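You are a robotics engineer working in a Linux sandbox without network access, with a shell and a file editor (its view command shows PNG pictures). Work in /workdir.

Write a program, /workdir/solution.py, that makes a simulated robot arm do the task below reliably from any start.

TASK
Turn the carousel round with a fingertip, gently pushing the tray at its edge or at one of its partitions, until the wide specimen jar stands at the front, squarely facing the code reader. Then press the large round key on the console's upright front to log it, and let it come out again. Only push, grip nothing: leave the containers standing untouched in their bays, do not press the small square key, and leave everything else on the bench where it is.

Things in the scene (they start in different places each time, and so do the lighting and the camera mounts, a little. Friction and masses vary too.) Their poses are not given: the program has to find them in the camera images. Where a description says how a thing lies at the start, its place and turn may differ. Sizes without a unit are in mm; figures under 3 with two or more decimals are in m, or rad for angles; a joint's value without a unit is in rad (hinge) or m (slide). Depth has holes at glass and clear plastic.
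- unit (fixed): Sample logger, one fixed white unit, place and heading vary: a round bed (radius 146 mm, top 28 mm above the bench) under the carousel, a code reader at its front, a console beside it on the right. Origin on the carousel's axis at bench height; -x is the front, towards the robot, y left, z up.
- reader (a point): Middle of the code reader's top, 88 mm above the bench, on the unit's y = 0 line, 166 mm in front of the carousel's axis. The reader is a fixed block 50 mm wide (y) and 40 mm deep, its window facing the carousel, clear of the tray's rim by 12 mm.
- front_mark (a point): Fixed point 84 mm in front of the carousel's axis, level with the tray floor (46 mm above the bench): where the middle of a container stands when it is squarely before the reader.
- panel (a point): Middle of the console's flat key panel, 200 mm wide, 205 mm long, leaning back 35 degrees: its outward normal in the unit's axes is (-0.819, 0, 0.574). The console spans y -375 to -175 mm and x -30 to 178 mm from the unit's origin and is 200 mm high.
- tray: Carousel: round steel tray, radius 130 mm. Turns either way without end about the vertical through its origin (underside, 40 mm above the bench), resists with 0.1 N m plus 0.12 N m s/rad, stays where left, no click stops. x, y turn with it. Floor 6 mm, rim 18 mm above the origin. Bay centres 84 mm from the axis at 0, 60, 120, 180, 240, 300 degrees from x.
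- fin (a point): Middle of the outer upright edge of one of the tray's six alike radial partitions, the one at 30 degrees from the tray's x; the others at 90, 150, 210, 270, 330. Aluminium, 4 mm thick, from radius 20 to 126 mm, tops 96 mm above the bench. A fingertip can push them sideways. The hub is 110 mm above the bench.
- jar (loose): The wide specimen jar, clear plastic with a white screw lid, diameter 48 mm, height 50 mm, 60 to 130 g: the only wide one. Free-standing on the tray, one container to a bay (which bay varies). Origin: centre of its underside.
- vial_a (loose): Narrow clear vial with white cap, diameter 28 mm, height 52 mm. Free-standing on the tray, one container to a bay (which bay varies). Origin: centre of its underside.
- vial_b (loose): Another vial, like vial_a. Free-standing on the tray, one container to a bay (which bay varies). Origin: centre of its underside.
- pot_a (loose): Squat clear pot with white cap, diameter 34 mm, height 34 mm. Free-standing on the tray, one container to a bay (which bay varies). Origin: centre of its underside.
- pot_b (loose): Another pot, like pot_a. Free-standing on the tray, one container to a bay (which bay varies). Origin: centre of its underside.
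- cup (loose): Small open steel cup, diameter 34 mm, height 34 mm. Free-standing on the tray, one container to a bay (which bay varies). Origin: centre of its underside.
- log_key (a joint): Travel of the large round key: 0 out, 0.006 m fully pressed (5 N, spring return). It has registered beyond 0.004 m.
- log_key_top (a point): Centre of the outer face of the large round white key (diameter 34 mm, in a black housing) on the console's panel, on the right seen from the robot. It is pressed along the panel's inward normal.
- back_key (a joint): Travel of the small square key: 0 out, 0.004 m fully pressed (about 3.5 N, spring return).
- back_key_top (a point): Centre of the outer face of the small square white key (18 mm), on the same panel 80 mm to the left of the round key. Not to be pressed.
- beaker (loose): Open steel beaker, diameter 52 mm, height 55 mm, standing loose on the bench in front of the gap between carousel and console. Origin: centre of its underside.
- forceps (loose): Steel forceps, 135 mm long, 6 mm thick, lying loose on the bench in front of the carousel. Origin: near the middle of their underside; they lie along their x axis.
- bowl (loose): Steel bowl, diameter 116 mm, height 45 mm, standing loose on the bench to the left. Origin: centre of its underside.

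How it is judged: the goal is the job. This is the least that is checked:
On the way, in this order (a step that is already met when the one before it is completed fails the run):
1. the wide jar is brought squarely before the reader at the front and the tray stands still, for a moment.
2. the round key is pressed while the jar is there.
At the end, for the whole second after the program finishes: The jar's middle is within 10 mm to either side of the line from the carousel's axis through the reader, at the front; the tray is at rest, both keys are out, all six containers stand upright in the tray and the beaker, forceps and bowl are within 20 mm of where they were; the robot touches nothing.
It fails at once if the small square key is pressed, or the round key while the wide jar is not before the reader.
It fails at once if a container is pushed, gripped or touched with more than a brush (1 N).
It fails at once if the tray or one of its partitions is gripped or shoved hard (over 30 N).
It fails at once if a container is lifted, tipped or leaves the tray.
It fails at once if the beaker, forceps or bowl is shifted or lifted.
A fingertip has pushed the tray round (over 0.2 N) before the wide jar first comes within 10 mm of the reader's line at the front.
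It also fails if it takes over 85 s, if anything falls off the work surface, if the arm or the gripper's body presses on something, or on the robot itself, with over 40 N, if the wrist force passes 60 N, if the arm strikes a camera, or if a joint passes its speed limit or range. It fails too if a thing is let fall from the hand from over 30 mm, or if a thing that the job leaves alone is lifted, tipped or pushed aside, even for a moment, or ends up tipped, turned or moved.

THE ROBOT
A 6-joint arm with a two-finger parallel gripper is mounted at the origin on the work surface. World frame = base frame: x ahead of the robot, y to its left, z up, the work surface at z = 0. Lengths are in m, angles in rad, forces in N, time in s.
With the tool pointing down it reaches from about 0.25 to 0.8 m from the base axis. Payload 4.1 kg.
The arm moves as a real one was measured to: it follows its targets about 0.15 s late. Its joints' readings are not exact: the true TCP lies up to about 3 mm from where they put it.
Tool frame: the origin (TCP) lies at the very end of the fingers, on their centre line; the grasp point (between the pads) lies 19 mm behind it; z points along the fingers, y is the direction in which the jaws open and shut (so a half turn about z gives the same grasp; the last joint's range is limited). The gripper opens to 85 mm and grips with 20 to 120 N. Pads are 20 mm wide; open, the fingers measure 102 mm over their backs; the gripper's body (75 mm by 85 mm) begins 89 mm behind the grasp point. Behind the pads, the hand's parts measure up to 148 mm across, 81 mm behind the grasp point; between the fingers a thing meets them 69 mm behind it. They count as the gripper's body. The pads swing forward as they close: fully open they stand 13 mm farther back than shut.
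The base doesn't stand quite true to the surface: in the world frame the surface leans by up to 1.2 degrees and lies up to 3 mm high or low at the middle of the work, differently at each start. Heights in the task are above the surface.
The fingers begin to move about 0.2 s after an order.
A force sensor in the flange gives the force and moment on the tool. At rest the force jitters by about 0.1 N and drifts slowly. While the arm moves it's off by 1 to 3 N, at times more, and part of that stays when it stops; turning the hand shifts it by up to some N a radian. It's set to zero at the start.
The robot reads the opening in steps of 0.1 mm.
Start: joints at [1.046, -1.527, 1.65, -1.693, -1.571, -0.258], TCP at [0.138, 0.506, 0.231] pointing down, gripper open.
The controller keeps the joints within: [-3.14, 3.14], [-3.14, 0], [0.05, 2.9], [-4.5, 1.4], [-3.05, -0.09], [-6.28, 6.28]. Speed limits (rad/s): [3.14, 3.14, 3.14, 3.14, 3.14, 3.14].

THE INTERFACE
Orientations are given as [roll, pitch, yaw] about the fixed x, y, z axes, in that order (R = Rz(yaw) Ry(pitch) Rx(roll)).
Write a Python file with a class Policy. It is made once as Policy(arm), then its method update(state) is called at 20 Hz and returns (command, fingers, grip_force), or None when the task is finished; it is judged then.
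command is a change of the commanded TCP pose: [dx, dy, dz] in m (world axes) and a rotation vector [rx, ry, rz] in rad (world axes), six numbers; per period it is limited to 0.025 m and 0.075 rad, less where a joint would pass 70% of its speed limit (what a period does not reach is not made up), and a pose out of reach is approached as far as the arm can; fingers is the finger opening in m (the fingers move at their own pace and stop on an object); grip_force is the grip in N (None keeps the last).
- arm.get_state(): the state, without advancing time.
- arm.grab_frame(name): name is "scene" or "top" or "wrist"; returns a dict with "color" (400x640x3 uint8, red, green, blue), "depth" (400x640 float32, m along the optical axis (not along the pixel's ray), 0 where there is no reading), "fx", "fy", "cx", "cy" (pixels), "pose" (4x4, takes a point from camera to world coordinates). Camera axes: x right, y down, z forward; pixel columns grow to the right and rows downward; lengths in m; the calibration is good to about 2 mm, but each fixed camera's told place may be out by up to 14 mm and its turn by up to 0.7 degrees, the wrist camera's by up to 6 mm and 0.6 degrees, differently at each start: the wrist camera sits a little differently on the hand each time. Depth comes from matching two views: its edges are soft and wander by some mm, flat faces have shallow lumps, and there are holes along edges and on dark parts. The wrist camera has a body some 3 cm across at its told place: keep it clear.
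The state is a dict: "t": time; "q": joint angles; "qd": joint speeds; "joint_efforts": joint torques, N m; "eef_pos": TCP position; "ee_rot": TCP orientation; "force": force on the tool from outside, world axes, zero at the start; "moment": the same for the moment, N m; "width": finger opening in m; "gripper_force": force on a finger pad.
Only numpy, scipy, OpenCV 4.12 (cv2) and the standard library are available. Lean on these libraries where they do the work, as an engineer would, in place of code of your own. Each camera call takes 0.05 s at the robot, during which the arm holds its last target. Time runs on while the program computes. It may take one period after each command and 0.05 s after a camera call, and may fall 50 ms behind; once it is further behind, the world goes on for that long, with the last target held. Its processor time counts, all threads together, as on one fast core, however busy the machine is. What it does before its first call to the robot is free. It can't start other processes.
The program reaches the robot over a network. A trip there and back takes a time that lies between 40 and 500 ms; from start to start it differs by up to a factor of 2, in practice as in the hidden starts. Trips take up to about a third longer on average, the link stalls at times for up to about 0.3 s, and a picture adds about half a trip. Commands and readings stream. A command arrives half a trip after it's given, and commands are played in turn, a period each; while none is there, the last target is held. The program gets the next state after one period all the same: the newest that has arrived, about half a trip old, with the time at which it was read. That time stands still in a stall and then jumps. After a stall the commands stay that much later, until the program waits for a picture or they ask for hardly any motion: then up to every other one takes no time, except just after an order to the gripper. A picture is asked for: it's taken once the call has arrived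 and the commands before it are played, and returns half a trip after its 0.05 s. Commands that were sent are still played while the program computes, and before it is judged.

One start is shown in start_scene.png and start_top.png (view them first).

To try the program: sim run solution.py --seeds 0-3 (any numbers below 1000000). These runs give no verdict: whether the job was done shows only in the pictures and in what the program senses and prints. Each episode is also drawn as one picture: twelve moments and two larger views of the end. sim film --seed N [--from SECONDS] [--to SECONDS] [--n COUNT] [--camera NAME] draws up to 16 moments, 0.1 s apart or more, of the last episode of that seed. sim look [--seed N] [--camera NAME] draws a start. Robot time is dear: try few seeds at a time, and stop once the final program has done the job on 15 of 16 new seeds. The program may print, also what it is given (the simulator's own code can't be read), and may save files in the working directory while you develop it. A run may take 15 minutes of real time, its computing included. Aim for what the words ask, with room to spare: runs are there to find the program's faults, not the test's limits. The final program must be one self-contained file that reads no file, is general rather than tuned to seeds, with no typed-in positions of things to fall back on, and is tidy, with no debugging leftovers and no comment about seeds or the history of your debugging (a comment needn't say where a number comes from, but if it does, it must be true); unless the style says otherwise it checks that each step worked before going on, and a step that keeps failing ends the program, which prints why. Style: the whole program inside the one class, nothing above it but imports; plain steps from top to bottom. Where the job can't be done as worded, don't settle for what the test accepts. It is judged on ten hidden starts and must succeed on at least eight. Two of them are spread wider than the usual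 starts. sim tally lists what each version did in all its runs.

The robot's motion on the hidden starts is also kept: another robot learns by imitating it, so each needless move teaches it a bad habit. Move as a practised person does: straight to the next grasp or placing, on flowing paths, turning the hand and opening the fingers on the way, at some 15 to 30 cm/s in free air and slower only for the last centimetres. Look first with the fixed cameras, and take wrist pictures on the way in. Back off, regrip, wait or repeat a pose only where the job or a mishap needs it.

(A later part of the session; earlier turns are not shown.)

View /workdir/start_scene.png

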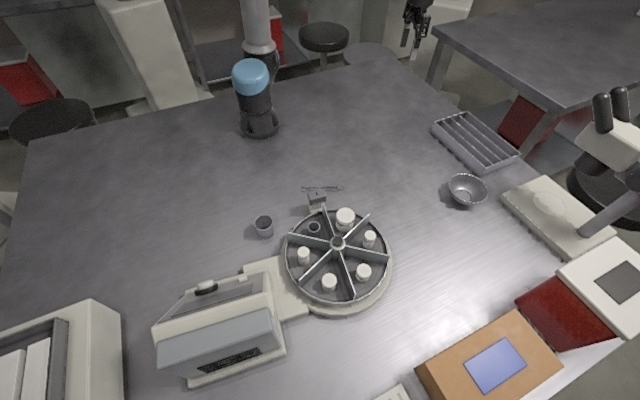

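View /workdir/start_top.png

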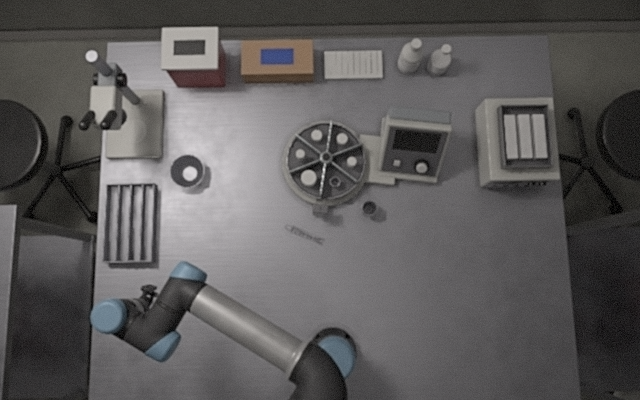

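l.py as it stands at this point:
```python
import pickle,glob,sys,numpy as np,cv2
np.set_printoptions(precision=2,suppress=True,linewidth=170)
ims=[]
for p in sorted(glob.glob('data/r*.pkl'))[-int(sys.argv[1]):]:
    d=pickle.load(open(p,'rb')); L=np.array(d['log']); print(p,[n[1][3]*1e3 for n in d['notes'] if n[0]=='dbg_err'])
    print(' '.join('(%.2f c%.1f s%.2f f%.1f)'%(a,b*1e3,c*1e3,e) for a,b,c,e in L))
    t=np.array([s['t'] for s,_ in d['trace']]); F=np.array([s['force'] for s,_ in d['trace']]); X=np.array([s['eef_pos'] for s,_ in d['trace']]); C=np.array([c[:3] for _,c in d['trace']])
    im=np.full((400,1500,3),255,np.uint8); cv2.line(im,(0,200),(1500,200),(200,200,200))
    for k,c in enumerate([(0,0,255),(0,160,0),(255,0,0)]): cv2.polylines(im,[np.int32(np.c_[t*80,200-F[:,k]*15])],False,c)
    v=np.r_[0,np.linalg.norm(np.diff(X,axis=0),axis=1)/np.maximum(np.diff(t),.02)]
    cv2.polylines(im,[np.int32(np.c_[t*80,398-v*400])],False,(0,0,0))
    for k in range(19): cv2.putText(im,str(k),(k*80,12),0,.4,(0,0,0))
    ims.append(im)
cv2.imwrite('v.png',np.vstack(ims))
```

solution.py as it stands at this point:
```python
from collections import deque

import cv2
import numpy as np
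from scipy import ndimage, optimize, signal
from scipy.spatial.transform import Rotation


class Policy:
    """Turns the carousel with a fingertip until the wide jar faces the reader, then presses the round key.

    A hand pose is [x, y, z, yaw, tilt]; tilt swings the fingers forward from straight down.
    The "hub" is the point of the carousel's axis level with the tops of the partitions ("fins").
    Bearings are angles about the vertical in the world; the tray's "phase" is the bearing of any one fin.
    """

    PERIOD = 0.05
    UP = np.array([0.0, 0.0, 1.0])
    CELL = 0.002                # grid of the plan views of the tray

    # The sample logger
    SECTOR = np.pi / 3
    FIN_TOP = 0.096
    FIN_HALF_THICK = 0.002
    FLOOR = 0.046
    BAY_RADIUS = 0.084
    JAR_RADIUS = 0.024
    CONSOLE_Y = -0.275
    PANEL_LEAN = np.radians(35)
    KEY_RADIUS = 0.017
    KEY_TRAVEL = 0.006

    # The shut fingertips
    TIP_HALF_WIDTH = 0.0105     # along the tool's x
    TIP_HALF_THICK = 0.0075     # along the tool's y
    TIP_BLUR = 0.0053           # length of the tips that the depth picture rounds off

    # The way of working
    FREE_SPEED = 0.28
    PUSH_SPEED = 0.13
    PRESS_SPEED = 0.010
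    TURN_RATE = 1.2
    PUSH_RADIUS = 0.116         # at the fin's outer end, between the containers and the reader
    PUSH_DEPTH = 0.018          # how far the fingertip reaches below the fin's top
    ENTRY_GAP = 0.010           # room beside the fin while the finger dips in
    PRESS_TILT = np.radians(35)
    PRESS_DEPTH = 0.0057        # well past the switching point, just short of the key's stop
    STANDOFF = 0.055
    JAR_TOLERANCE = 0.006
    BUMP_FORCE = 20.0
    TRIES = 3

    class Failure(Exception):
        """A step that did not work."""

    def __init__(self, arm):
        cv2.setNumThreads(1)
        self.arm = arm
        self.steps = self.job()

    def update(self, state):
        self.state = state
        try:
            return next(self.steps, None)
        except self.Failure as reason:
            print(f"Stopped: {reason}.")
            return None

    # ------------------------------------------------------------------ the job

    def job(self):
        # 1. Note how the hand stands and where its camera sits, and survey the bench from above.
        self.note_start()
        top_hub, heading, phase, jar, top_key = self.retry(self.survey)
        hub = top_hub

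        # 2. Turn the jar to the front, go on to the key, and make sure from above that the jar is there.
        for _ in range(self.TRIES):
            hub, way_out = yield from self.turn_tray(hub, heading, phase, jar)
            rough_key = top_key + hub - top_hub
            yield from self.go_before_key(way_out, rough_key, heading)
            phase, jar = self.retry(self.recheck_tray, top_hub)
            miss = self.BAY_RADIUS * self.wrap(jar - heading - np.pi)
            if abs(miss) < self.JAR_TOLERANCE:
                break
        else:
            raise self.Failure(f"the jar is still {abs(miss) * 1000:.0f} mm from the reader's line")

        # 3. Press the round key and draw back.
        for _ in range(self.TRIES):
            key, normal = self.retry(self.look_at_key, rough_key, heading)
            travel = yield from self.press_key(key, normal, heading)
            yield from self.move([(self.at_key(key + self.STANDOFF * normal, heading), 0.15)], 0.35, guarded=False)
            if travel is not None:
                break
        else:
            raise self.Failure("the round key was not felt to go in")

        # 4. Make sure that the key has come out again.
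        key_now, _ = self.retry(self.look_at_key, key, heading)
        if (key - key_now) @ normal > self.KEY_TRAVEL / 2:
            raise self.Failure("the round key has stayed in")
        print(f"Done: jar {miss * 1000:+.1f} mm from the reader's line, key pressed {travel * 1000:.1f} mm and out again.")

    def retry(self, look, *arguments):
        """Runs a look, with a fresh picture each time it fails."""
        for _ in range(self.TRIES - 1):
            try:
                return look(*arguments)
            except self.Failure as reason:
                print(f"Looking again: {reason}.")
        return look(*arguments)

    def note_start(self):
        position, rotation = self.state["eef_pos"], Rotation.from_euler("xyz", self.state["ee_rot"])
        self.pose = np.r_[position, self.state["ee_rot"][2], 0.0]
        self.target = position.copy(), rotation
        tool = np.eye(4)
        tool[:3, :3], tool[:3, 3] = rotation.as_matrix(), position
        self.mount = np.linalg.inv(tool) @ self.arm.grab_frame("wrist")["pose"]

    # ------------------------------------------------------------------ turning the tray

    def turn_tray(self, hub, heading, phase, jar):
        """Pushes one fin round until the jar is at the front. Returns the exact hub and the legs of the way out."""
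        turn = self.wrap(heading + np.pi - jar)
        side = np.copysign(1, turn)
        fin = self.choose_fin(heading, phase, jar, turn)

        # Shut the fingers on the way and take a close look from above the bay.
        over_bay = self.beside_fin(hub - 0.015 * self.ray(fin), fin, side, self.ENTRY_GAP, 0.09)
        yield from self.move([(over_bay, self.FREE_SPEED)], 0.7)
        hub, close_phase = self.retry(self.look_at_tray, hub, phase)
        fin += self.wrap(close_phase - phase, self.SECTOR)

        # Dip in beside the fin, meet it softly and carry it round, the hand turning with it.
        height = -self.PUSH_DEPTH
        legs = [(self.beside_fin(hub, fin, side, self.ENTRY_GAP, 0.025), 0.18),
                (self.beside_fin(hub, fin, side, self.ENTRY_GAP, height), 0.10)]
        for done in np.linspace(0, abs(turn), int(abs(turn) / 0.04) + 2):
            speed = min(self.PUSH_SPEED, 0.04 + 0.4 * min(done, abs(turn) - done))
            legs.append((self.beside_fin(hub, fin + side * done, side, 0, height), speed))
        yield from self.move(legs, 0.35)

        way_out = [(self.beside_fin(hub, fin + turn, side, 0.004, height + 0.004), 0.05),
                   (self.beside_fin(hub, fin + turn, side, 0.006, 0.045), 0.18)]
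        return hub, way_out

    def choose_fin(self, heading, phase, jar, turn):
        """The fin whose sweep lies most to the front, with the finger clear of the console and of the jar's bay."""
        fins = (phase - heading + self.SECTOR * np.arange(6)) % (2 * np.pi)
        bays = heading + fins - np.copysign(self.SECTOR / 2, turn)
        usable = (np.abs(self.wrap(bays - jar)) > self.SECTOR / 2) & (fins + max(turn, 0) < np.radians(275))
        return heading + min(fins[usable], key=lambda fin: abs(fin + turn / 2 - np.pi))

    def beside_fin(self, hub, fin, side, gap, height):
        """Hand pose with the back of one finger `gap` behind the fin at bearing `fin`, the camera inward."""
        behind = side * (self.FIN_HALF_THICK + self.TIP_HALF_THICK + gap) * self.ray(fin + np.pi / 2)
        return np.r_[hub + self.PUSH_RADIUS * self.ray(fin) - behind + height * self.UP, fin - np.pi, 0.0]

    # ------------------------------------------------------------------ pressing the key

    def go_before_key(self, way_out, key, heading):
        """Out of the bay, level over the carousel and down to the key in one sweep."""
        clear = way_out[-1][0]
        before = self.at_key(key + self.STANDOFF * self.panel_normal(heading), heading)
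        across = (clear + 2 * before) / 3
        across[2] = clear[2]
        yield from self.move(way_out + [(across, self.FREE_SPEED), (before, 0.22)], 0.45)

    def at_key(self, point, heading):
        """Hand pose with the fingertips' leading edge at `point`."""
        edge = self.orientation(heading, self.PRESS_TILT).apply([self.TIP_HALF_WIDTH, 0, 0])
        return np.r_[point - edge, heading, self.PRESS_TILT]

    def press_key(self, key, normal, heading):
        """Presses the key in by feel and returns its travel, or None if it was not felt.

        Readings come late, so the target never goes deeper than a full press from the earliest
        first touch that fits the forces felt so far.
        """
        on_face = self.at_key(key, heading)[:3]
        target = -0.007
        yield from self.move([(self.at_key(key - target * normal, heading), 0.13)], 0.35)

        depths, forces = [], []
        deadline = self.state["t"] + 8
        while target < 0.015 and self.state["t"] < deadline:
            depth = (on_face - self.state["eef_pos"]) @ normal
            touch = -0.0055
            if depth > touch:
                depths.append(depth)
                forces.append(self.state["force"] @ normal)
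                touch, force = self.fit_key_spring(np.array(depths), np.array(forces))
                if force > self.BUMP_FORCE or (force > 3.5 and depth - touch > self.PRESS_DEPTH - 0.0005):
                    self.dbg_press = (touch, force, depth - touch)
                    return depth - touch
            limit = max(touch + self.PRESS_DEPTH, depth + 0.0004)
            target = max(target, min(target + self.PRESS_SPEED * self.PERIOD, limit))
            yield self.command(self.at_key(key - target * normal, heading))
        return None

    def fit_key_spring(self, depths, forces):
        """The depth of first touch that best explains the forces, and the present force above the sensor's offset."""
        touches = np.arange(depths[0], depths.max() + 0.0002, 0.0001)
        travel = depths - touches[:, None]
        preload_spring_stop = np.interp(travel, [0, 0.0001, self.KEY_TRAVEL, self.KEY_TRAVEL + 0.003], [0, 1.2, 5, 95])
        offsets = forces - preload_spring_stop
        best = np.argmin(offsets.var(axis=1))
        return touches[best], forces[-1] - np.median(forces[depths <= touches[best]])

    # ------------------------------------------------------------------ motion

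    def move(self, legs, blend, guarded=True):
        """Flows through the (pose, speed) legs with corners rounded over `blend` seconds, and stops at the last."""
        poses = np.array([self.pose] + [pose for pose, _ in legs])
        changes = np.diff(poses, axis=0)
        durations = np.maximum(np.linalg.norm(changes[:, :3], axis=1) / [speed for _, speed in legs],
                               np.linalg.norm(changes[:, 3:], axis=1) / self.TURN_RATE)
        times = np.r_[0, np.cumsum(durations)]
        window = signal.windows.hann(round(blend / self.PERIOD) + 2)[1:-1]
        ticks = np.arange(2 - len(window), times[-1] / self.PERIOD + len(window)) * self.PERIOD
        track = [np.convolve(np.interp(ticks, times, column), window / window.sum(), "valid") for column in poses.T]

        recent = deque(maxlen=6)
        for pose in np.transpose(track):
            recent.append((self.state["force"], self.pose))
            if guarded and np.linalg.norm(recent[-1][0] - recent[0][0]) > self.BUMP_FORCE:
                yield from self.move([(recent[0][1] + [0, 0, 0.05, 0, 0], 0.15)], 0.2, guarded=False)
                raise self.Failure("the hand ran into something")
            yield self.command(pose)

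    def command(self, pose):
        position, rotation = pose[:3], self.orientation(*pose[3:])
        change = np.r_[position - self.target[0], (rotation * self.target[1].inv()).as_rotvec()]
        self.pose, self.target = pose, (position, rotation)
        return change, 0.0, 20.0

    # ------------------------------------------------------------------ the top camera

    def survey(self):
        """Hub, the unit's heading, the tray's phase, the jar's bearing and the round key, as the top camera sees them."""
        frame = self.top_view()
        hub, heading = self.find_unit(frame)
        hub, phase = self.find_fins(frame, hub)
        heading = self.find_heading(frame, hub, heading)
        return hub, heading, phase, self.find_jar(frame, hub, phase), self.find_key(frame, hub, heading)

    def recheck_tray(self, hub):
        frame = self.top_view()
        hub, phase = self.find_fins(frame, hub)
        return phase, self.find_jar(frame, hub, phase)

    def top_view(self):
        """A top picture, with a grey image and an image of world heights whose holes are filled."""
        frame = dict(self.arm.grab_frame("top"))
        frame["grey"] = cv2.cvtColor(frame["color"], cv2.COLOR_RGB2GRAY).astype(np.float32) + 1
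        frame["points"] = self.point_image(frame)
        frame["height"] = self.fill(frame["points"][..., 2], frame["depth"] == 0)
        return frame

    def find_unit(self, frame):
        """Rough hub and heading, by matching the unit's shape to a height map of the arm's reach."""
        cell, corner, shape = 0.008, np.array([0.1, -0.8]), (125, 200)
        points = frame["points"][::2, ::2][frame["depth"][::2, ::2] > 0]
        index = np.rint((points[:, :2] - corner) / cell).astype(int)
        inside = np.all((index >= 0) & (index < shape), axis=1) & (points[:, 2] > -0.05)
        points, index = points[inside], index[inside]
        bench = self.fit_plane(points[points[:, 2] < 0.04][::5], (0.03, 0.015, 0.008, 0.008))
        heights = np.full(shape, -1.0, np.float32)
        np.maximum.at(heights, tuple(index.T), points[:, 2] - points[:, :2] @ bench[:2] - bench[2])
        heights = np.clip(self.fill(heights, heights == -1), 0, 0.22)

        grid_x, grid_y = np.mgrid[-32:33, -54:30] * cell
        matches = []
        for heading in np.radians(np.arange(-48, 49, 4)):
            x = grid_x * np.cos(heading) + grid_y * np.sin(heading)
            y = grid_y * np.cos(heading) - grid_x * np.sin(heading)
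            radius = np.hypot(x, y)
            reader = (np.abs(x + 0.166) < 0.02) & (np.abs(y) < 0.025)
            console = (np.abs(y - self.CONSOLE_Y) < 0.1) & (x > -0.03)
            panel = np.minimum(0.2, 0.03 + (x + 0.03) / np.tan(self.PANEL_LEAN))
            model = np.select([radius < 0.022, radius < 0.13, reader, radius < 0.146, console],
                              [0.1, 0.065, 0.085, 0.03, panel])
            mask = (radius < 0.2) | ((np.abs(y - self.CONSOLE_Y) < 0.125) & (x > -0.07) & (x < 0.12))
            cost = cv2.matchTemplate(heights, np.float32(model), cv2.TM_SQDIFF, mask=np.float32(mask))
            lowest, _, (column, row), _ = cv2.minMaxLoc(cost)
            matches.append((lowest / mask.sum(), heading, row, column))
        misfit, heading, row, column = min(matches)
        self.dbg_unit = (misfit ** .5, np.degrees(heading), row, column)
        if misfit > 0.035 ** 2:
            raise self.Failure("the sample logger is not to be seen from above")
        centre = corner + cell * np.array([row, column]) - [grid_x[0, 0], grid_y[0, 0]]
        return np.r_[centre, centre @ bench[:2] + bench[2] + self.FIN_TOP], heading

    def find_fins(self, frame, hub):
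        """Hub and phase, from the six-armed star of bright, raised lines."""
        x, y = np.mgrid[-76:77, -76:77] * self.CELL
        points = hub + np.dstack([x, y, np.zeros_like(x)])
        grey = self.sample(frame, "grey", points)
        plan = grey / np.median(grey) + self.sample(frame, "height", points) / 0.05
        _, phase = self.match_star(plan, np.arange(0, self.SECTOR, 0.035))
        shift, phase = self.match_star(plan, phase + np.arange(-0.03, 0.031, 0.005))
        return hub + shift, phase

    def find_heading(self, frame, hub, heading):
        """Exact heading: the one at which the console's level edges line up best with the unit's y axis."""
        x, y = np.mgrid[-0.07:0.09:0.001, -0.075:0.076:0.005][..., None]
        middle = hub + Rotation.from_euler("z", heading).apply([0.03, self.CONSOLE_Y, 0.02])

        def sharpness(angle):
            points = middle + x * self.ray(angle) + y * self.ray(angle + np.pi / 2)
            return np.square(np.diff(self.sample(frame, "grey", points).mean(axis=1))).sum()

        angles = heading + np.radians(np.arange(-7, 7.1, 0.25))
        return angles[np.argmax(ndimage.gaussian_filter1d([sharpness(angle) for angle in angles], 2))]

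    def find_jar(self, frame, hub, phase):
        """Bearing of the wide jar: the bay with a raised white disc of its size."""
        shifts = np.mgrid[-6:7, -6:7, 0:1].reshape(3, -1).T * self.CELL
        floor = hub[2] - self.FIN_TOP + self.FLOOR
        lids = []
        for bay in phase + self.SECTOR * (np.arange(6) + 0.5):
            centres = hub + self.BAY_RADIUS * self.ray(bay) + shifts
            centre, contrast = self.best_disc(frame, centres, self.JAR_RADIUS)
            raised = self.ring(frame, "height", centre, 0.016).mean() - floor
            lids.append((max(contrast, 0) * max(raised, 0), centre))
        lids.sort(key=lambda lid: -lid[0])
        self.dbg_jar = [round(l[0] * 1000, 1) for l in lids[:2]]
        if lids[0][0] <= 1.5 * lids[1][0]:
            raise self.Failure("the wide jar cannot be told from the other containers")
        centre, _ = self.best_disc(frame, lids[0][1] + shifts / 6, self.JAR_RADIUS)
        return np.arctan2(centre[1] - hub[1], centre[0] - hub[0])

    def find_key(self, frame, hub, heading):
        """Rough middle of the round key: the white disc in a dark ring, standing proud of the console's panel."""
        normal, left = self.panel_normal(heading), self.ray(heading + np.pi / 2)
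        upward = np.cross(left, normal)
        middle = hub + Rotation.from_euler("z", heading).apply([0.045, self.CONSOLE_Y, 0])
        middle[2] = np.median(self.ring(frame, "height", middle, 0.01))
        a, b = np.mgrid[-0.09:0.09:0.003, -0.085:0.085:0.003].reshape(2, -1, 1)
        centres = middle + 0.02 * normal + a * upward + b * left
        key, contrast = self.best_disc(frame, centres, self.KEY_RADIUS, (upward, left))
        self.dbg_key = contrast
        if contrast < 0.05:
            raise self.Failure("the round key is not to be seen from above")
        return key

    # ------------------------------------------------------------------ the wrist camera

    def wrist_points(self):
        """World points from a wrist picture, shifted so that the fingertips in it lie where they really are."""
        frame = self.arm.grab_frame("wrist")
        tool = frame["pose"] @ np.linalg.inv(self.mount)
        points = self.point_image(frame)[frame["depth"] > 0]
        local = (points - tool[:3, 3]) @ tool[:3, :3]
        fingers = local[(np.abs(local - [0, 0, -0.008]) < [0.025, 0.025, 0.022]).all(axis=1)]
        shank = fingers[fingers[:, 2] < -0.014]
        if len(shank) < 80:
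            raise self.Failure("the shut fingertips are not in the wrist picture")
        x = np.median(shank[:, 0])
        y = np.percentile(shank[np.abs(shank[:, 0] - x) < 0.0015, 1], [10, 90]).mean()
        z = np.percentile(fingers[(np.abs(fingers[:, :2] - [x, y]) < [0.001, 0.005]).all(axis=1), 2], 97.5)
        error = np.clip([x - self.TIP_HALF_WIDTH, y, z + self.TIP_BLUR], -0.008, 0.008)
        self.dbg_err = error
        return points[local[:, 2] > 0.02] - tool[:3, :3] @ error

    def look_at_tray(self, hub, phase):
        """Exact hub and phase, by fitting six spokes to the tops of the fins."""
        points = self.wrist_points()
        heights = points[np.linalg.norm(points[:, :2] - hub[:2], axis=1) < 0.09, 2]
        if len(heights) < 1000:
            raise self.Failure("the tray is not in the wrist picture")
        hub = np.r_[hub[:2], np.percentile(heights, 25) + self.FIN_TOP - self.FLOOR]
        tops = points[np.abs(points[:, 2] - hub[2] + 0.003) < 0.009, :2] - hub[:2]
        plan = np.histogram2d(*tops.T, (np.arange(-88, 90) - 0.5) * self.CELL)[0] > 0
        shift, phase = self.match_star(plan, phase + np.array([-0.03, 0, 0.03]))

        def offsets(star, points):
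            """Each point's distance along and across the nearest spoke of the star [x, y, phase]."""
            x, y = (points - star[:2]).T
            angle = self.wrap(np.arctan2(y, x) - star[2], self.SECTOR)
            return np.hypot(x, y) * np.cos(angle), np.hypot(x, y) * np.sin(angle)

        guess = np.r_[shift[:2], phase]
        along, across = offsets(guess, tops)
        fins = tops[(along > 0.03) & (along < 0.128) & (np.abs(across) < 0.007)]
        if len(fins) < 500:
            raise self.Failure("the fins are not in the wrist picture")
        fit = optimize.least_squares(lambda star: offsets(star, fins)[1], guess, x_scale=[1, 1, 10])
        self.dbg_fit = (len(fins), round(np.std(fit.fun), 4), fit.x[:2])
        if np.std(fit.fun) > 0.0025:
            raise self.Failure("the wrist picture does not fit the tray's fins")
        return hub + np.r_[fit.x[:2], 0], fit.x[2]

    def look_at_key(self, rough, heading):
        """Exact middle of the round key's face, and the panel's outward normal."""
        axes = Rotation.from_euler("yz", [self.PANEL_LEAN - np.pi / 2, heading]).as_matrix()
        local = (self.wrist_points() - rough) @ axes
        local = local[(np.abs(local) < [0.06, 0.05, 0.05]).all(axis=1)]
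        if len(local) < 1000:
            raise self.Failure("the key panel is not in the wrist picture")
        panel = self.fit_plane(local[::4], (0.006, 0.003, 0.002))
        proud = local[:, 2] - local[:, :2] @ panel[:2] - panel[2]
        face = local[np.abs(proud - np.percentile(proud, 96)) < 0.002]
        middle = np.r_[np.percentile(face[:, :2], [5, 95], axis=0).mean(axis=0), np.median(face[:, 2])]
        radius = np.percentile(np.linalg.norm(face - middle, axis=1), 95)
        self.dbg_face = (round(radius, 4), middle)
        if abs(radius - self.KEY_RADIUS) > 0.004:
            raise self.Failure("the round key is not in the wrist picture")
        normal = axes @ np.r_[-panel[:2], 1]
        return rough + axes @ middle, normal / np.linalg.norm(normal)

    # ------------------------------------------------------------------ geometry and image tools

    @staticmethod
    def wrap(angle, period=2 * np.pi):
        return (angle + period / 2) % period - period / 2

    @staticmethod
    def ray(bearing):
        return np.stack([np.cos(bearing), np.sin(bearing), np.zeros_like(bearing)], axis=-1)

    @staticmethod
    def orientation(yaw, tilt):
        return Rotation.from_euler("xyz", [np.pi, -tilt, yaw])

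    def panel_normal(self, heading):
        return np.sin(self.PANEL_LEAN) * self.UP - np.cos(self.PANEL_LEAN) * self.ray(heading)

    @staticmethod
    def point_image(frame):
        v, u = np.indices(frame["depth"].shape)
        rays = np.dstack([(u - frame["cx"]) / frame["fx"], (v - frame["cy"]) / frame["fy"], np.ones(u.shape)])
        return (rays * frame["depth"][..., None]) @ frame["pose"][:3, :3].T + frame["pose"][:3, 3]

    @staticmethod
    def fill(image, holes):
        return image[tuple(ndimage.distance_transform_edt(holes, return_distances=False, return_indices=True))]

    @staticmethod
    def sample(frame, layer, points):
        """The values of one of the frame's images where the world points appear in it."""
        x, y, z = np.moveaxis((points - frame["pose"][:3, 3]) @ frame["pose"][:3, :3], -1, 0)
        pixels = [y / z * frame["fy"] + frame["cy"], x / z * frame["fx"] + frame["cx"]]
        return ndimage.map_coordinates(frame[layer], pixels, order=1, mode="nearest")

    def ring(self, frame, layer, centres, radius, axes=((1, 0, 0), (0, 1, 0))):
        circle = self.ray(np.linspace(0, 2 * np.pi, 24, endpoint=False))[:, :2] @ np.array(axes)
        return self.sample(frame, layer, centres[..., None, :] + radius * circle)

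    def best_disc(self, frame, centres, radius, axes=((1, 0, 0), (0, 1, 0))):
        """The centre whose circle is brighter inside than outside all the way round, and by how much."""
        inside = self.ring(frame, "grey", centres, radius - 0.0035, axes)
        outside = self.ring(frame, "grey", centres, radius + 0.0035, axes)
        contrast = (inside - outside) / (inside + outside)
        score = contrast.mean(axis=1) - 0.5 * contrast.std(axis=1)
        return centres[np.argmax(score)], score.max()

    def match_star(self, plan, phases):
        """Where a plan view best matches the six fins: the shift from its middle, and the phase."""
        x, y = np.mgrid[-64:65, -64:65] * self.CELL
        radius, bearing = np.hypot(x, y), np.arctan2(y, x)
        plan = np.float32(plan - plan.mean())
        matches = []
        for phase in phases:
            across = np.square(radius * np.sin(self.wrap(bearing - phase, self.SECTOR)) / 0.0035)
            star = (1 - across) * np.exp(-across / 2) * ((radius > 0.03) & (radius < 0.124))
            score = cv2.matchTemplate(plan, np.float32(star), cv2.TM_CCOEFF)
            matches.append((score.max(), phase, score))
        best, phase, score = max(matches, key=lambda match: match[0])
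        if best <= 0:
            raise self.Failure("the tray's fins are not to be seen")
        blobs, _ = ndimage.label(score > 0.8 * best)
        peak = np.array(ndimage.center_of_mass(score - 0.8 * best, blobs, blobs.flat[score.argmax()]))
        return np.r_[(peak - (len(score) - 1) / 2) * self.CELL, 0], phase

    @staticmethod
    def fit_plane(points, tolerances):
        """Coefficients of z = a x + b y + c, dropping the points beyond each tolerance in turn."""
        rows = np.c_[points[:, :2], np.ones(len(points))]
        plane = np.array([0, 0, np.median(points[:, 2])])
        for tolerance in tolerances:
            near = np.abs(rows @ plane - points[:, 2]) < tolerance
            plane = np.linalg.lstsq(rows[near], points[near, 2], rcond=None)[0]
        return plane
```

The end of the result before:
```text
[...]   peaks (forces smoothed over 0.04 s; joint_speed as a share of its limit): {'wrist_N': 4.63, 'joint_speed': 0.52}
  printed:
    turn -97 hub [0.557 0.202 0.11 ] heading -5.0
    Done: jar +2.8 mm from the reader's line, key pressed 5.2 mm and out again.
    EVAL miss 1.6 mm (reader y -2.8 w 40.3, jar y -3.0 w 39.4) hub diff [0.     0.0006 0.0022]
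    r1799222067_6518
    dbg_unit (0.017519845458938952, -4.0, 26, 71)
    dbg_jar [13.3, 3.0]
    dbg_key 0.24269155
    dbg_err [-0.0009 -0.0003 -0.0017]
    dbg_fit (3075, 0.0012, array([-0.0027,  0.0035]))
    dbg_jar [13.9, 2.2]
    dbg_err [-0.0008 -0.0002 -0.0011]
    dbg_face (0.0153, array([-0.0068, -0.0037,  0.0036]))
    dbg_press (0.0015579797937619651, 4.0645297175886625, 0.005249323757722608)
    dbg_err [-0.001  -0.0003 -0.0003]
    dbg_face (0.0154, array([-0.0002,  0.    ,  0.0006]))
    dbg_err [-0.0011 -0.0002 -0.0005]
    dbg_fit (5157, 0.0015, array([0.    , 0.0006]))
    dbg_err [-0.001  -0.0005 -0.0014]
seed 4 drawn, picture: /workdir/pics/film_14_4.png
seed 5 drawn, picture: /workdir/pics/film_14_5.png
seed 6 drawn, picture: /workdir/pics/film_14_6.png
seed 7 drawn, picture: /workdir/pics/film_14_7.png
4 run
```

```bash
cd /workdir; sed -i 's/TIP_BLUR = 0.0053 /TIP_BLUR = 0.0046 /' solution.py
cat > k.py <<'E'
import numpy as np,pickle,glob,cv2
from scipy.optimize import least_squares
from scipy.spatial.transform import Rotation as Ro
from solution import Policy
np.set_printoptions(precision=2,suppress=True,linewidth=170)
def fk(q,L=0,al=False):
    T=np.diag([-1.,-1,1,1]);o=[]
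    for th,d,a,alp in zip(q,[.1625,0,0,.1333,.0997,.0996+L],[0,-.425,-.3922,0,0,0],[np.pi/2,0,0,np.pi/2,-np.pi/2,0]):
        c,s,ca,sa=np.cos(th),np.sin(th),np.cos(alp),np.sin(alp)
        T=T@np.array([[c,-s*ca,s*sa,a*c],[s,c*ca,-c*sa,a*s],[0,sa,ca,d],[0,0,0,1]]);o.append(T[:3,3])
    return (T,o) if al else T
q0=np.array([1.0459,-1.5271,1.6496,-1.6932,-1.5708,-.2581]);T=fk(q0);L=T[2,3]-.23115;print(T[:3,3],L)
P=Policy(None);off=Ro.from_matrix(T[:3,:3]).inv()*P.orientation(1.304,0)
def ik(p,q):
    R=P.orientation(*p[3:])
    return least_squares(lambda q:np.r_[fk(q,L)[:3,3]-p[:3],(Ro.from_matrix(fk(q,L)[:3,:3])*off*R.inv()).as_rotvec()*.3],q).x
for x,y,h in [(.6,0,-8),(.52,.28,8),(.5,0,-20),(.5,.15,-20),(.46,.3,-15),(.46,.3,20),(.68,-.1,20),(.68,-.1,-20)]:
    h=np.radians(h);key=np.r_[x,y,.083]-.31*P.ray(h+np.pi/2)
    q=ik(P.at_key(key+.055*P.panel_normal(h),h),np.array([-.6,-1.5,2.2,-2.6,-1.3,-.5]));o=fk(q,L,True)[1]
    print(x,y,round(np.degrees(h)),q,'wrist1',o[2],'wrist2',o[3],o[4])
class A:
    def grab_frame(s,n): return s.f
rng=np.random.default_rng(0)
for p in sorted(glob.glob('data/r*.pkl')):
    d=pickle.load(open(p,'rb'));top=[f for n,_,f in d['frames'] if n=='top'][0];a=A();P=Policy(a);a.f=top;ref=P.survey();out=[]
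    for gain,add,sig,holes in [(.35,0,4,0),(1.8,0,3,0),(.6,110,4,0),(.5,0,5,.3)]:
        f=dict(top);f['color']=np.uint8(np.clip(top['color']*gain+add+rng.normal(0,sig,(400,640,1)),0,255))
        if holes: f['depth']=np.where((cv2.GaussianBlur(rng.normal(size=(400,640)),(0,0),1.5)>.09)&(top['color'].mean(2)<100),0,top['depth'])
        a.f=f
        try: r=P.survey();out.append('hub %.1f turn %.1f key %.0f ratio %.1f kc %.2f'%(np.linalg.norm(r[0]-ref[0])*1e3,np.degrees(P.wrap(r[3]-r[1]-ref[3]+ref[1])),np.linalg.norm(r[4]-ref[4])*1e3,P.dbg_jar[0]/max(.1,P.dbg_jar[1]),P.dbg_key))
        except Exception as e: out.append(repr(e))
    print(' | '.join(out))
E
python3 k.py
sed 's/out = yield from super().turn_tray(hub, hd, ph, jar)/s.n = getattr(s, "n", 0) + 1; out = yield from super().turn_tray(hub, hd, ph, jar - (np.sign(s.wrap(hd + np.pi - jar)) * .15 if s.n == 1 else 0))/' wrap.txt > wrap2.txt; cat solution.py wrap2.txt > dev2.py; sim run dev2.py --seeds 8 | grep -v dbg_err
```

```text
[0.14 0.51 0.44] 0.20841029149907767
0.6 0 -8 [-1.01 -1.5   2.25 -2.74 -1.12 -0.77] wrist1 [ 0.17 -0.27  0.32] wrist2 [ 0.28 -0.2   0.32] [ 0.33 -0.27  0.36]
0.52 0.28 8 [-0.58 -1.71  2.47 -2.81 -1.18 -0.62] wrist1 [ 0.19 -0.12  0.31] wrist2 [ 0.26 -0.01  0.31] [ 0.34 -0.06  0.36]
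0.5 0 -20 [-1.38 -1.99  2.6  -2.52 -1.06 -0.94] wrist1 [ 0.03 -0.15  0.33] wrist2 [ 0.16 -0.12  0.33] [ 0.18 -0.21  0.36]
0.5 0.15 -20 [-1.13 -2.47  2.76 -2.32 -1.16 -0.68] wrist1 [ 0.02 -0.04  0.32] wrist2 [0.14 0.02 0.32] [ 0.18 -0.06  0.36]
0.46 0.3 -15 [-0.55 -2.6   2.8  -2.36 -1.41 -0.24] wrist1 [ 0.02 -0.01  0.31] wrist2 [0.09 0.1  0.31] [0.16 0.06 0.36]
0.46 0.3 20 [-0.58 -1.7   2.43 -2.7  -1.09 -0.83] wrist1 [ 0.2  -0.13  0.32] wrist2 [ 0.27 -0.02  0.32] [ 0.35 -0.07  0.36]
0.68 -0.1 20 [-0.87 -0.89  1.29 -2.21 -1.   -1.15] wrist1 [ 0.41 -0.48  0.34] wrist2 [ 0.51 -0.4   0.34] [ 0.57 -0.47  0.36]
0.68 -0.1 -20 [-1.   -1.38  2.13 -2.83 -1.21 -0.56] wrist1 [ 0.2  -0.31  0.31] wrist2 [ 0.31 -0.24  0.31] [ 0.36 -0.31  0.36]
hub 0.0 turn -0.4 key 1 ratio 5.3 kc 0.27 | hub 0.0 turn 0.2 key 0 ratio 5.2 kc 0.24 | hub 0.3 turn 0.4 key 1 ratio 8.4 kc 0.09 | hub 0.3 turn -0.5 key 6 ratio 5.0 kc 0.26
hub 0.0 turn 0.3 key 2 ratio 6.2 kc 0.24 | hub 0.1 turn -0.1 key 3 ratio 3.3 kc 0.20 | hub 0.0 turn -0.4 key 4 ratio 7.9 kc 0.10 | hub 0.1 turn -0.1 key 3 ratio 4.7 kc 0.24
hub 0.0 turn 0.4 key 0 ratio 6.1 kc 0.22 | hub 0.1 turn 0.1 key 9 ratio 5.5 kc 0.17 | hub 0.3 turn 0.0 key 1 ratio 7.0 kc 0.10 | hub 0.3 turn 0.5 key 0 ratio 5.9 kc 0.22
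hub 0.1 turn -0.2 key 3 ratio 3.6 kc 0.26 | hub 0.0 turn -0.0 key 3 ratio 2.4 kc 0.21 | hub 0.3 turn -0.2 key 3 ratio 5.3 kc 0.10 | hub 0.3 turn -0.4 key 2 ratio 4.9 kc 0.26
hub 0.0 turn 0.0 key 3 ratio 4.5 kc 0.27 | hub 0.5 turn 0.2 key 2 ratio 3.4 kc 0.24 | hub 0.3 turn 0.5 key 1 ratio 5.9 kc 0.08 | hub 0.2 turn 0.0 key 6 ratio 4.2 kc 0.25
hub 0.0 turn 1.1 key 2 ratio 2.6 kc 0.24 | Failure('the wide jar cannot be told from the other containers') | hub 0.8 turn -0.0 key 1 ratio 4.4 kc 0.12 | hub 0.3 turn -0.8 key 1 ratio 3.4 kc 0.26
hub 0.2 turn 0.0 key 1 ratio 5.0 kc 0.22 | hub 0.0 turn -0.0 key 2 ratio 7.3 kc 0.14 | hub 0.3 turn 0.2 key 0 ratio 11.8 kc 0.10 | hub 0.1 turn -0.2 key 2 ratio 7.7 kc 0.21
seed 8: ran (23.73 s, 0.12 s of it while the program computed)
  peaks (forces smoothed over 0.04 s; joint_speed as a share of its limit): {'wrist_N': 4.63, 'joint_speed': 0.54}
  printed:
    turn -87 hub [0.581 0.204 0.11 ] heading 4.2
    turn 7 hub [0.581 0.213 0.095] heading 4.2
    Done: jar -0.3 mm from the reader's line, key pressed 5.3 mm and out again.
    EVAL miss -0.7 mm (reader y -2.4 w 43.1, jar y -0.5 w 40.6) hub diff [-0.0005  0.      0.0006]
    r1799222116_10031
    dbg_unit (0.017125441519945887, 4.0, 29, 72)
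    dbg_jar [9.7, 2.0]
    dbg_key 0.23802519
    dbg_fit (3125, 0.0013, array([-0.0002,  0.0095]))
    dbg_jar [12.2, 1.5]
    dbg_fit (3213, 0.0012, array([0.0001, 0.0015]))
    dbg_jar [12.4, 3.1]
    dbg_face (0.0158, array([ 0.0026, -0.0015,  0.0062]))
    dbg_press (0.00033203663895302153, 4.252698066834862, 0.00525981792774055)
    dbg_face (0.0157, array([0.0003, 0.0002, 0.0015]))
    dbg_fit (5254, 0.0014, array([-0.0005,  0.    ]))
seed 8 drawn, picture: /workdir/pics/film_15_8.png
1 run
```

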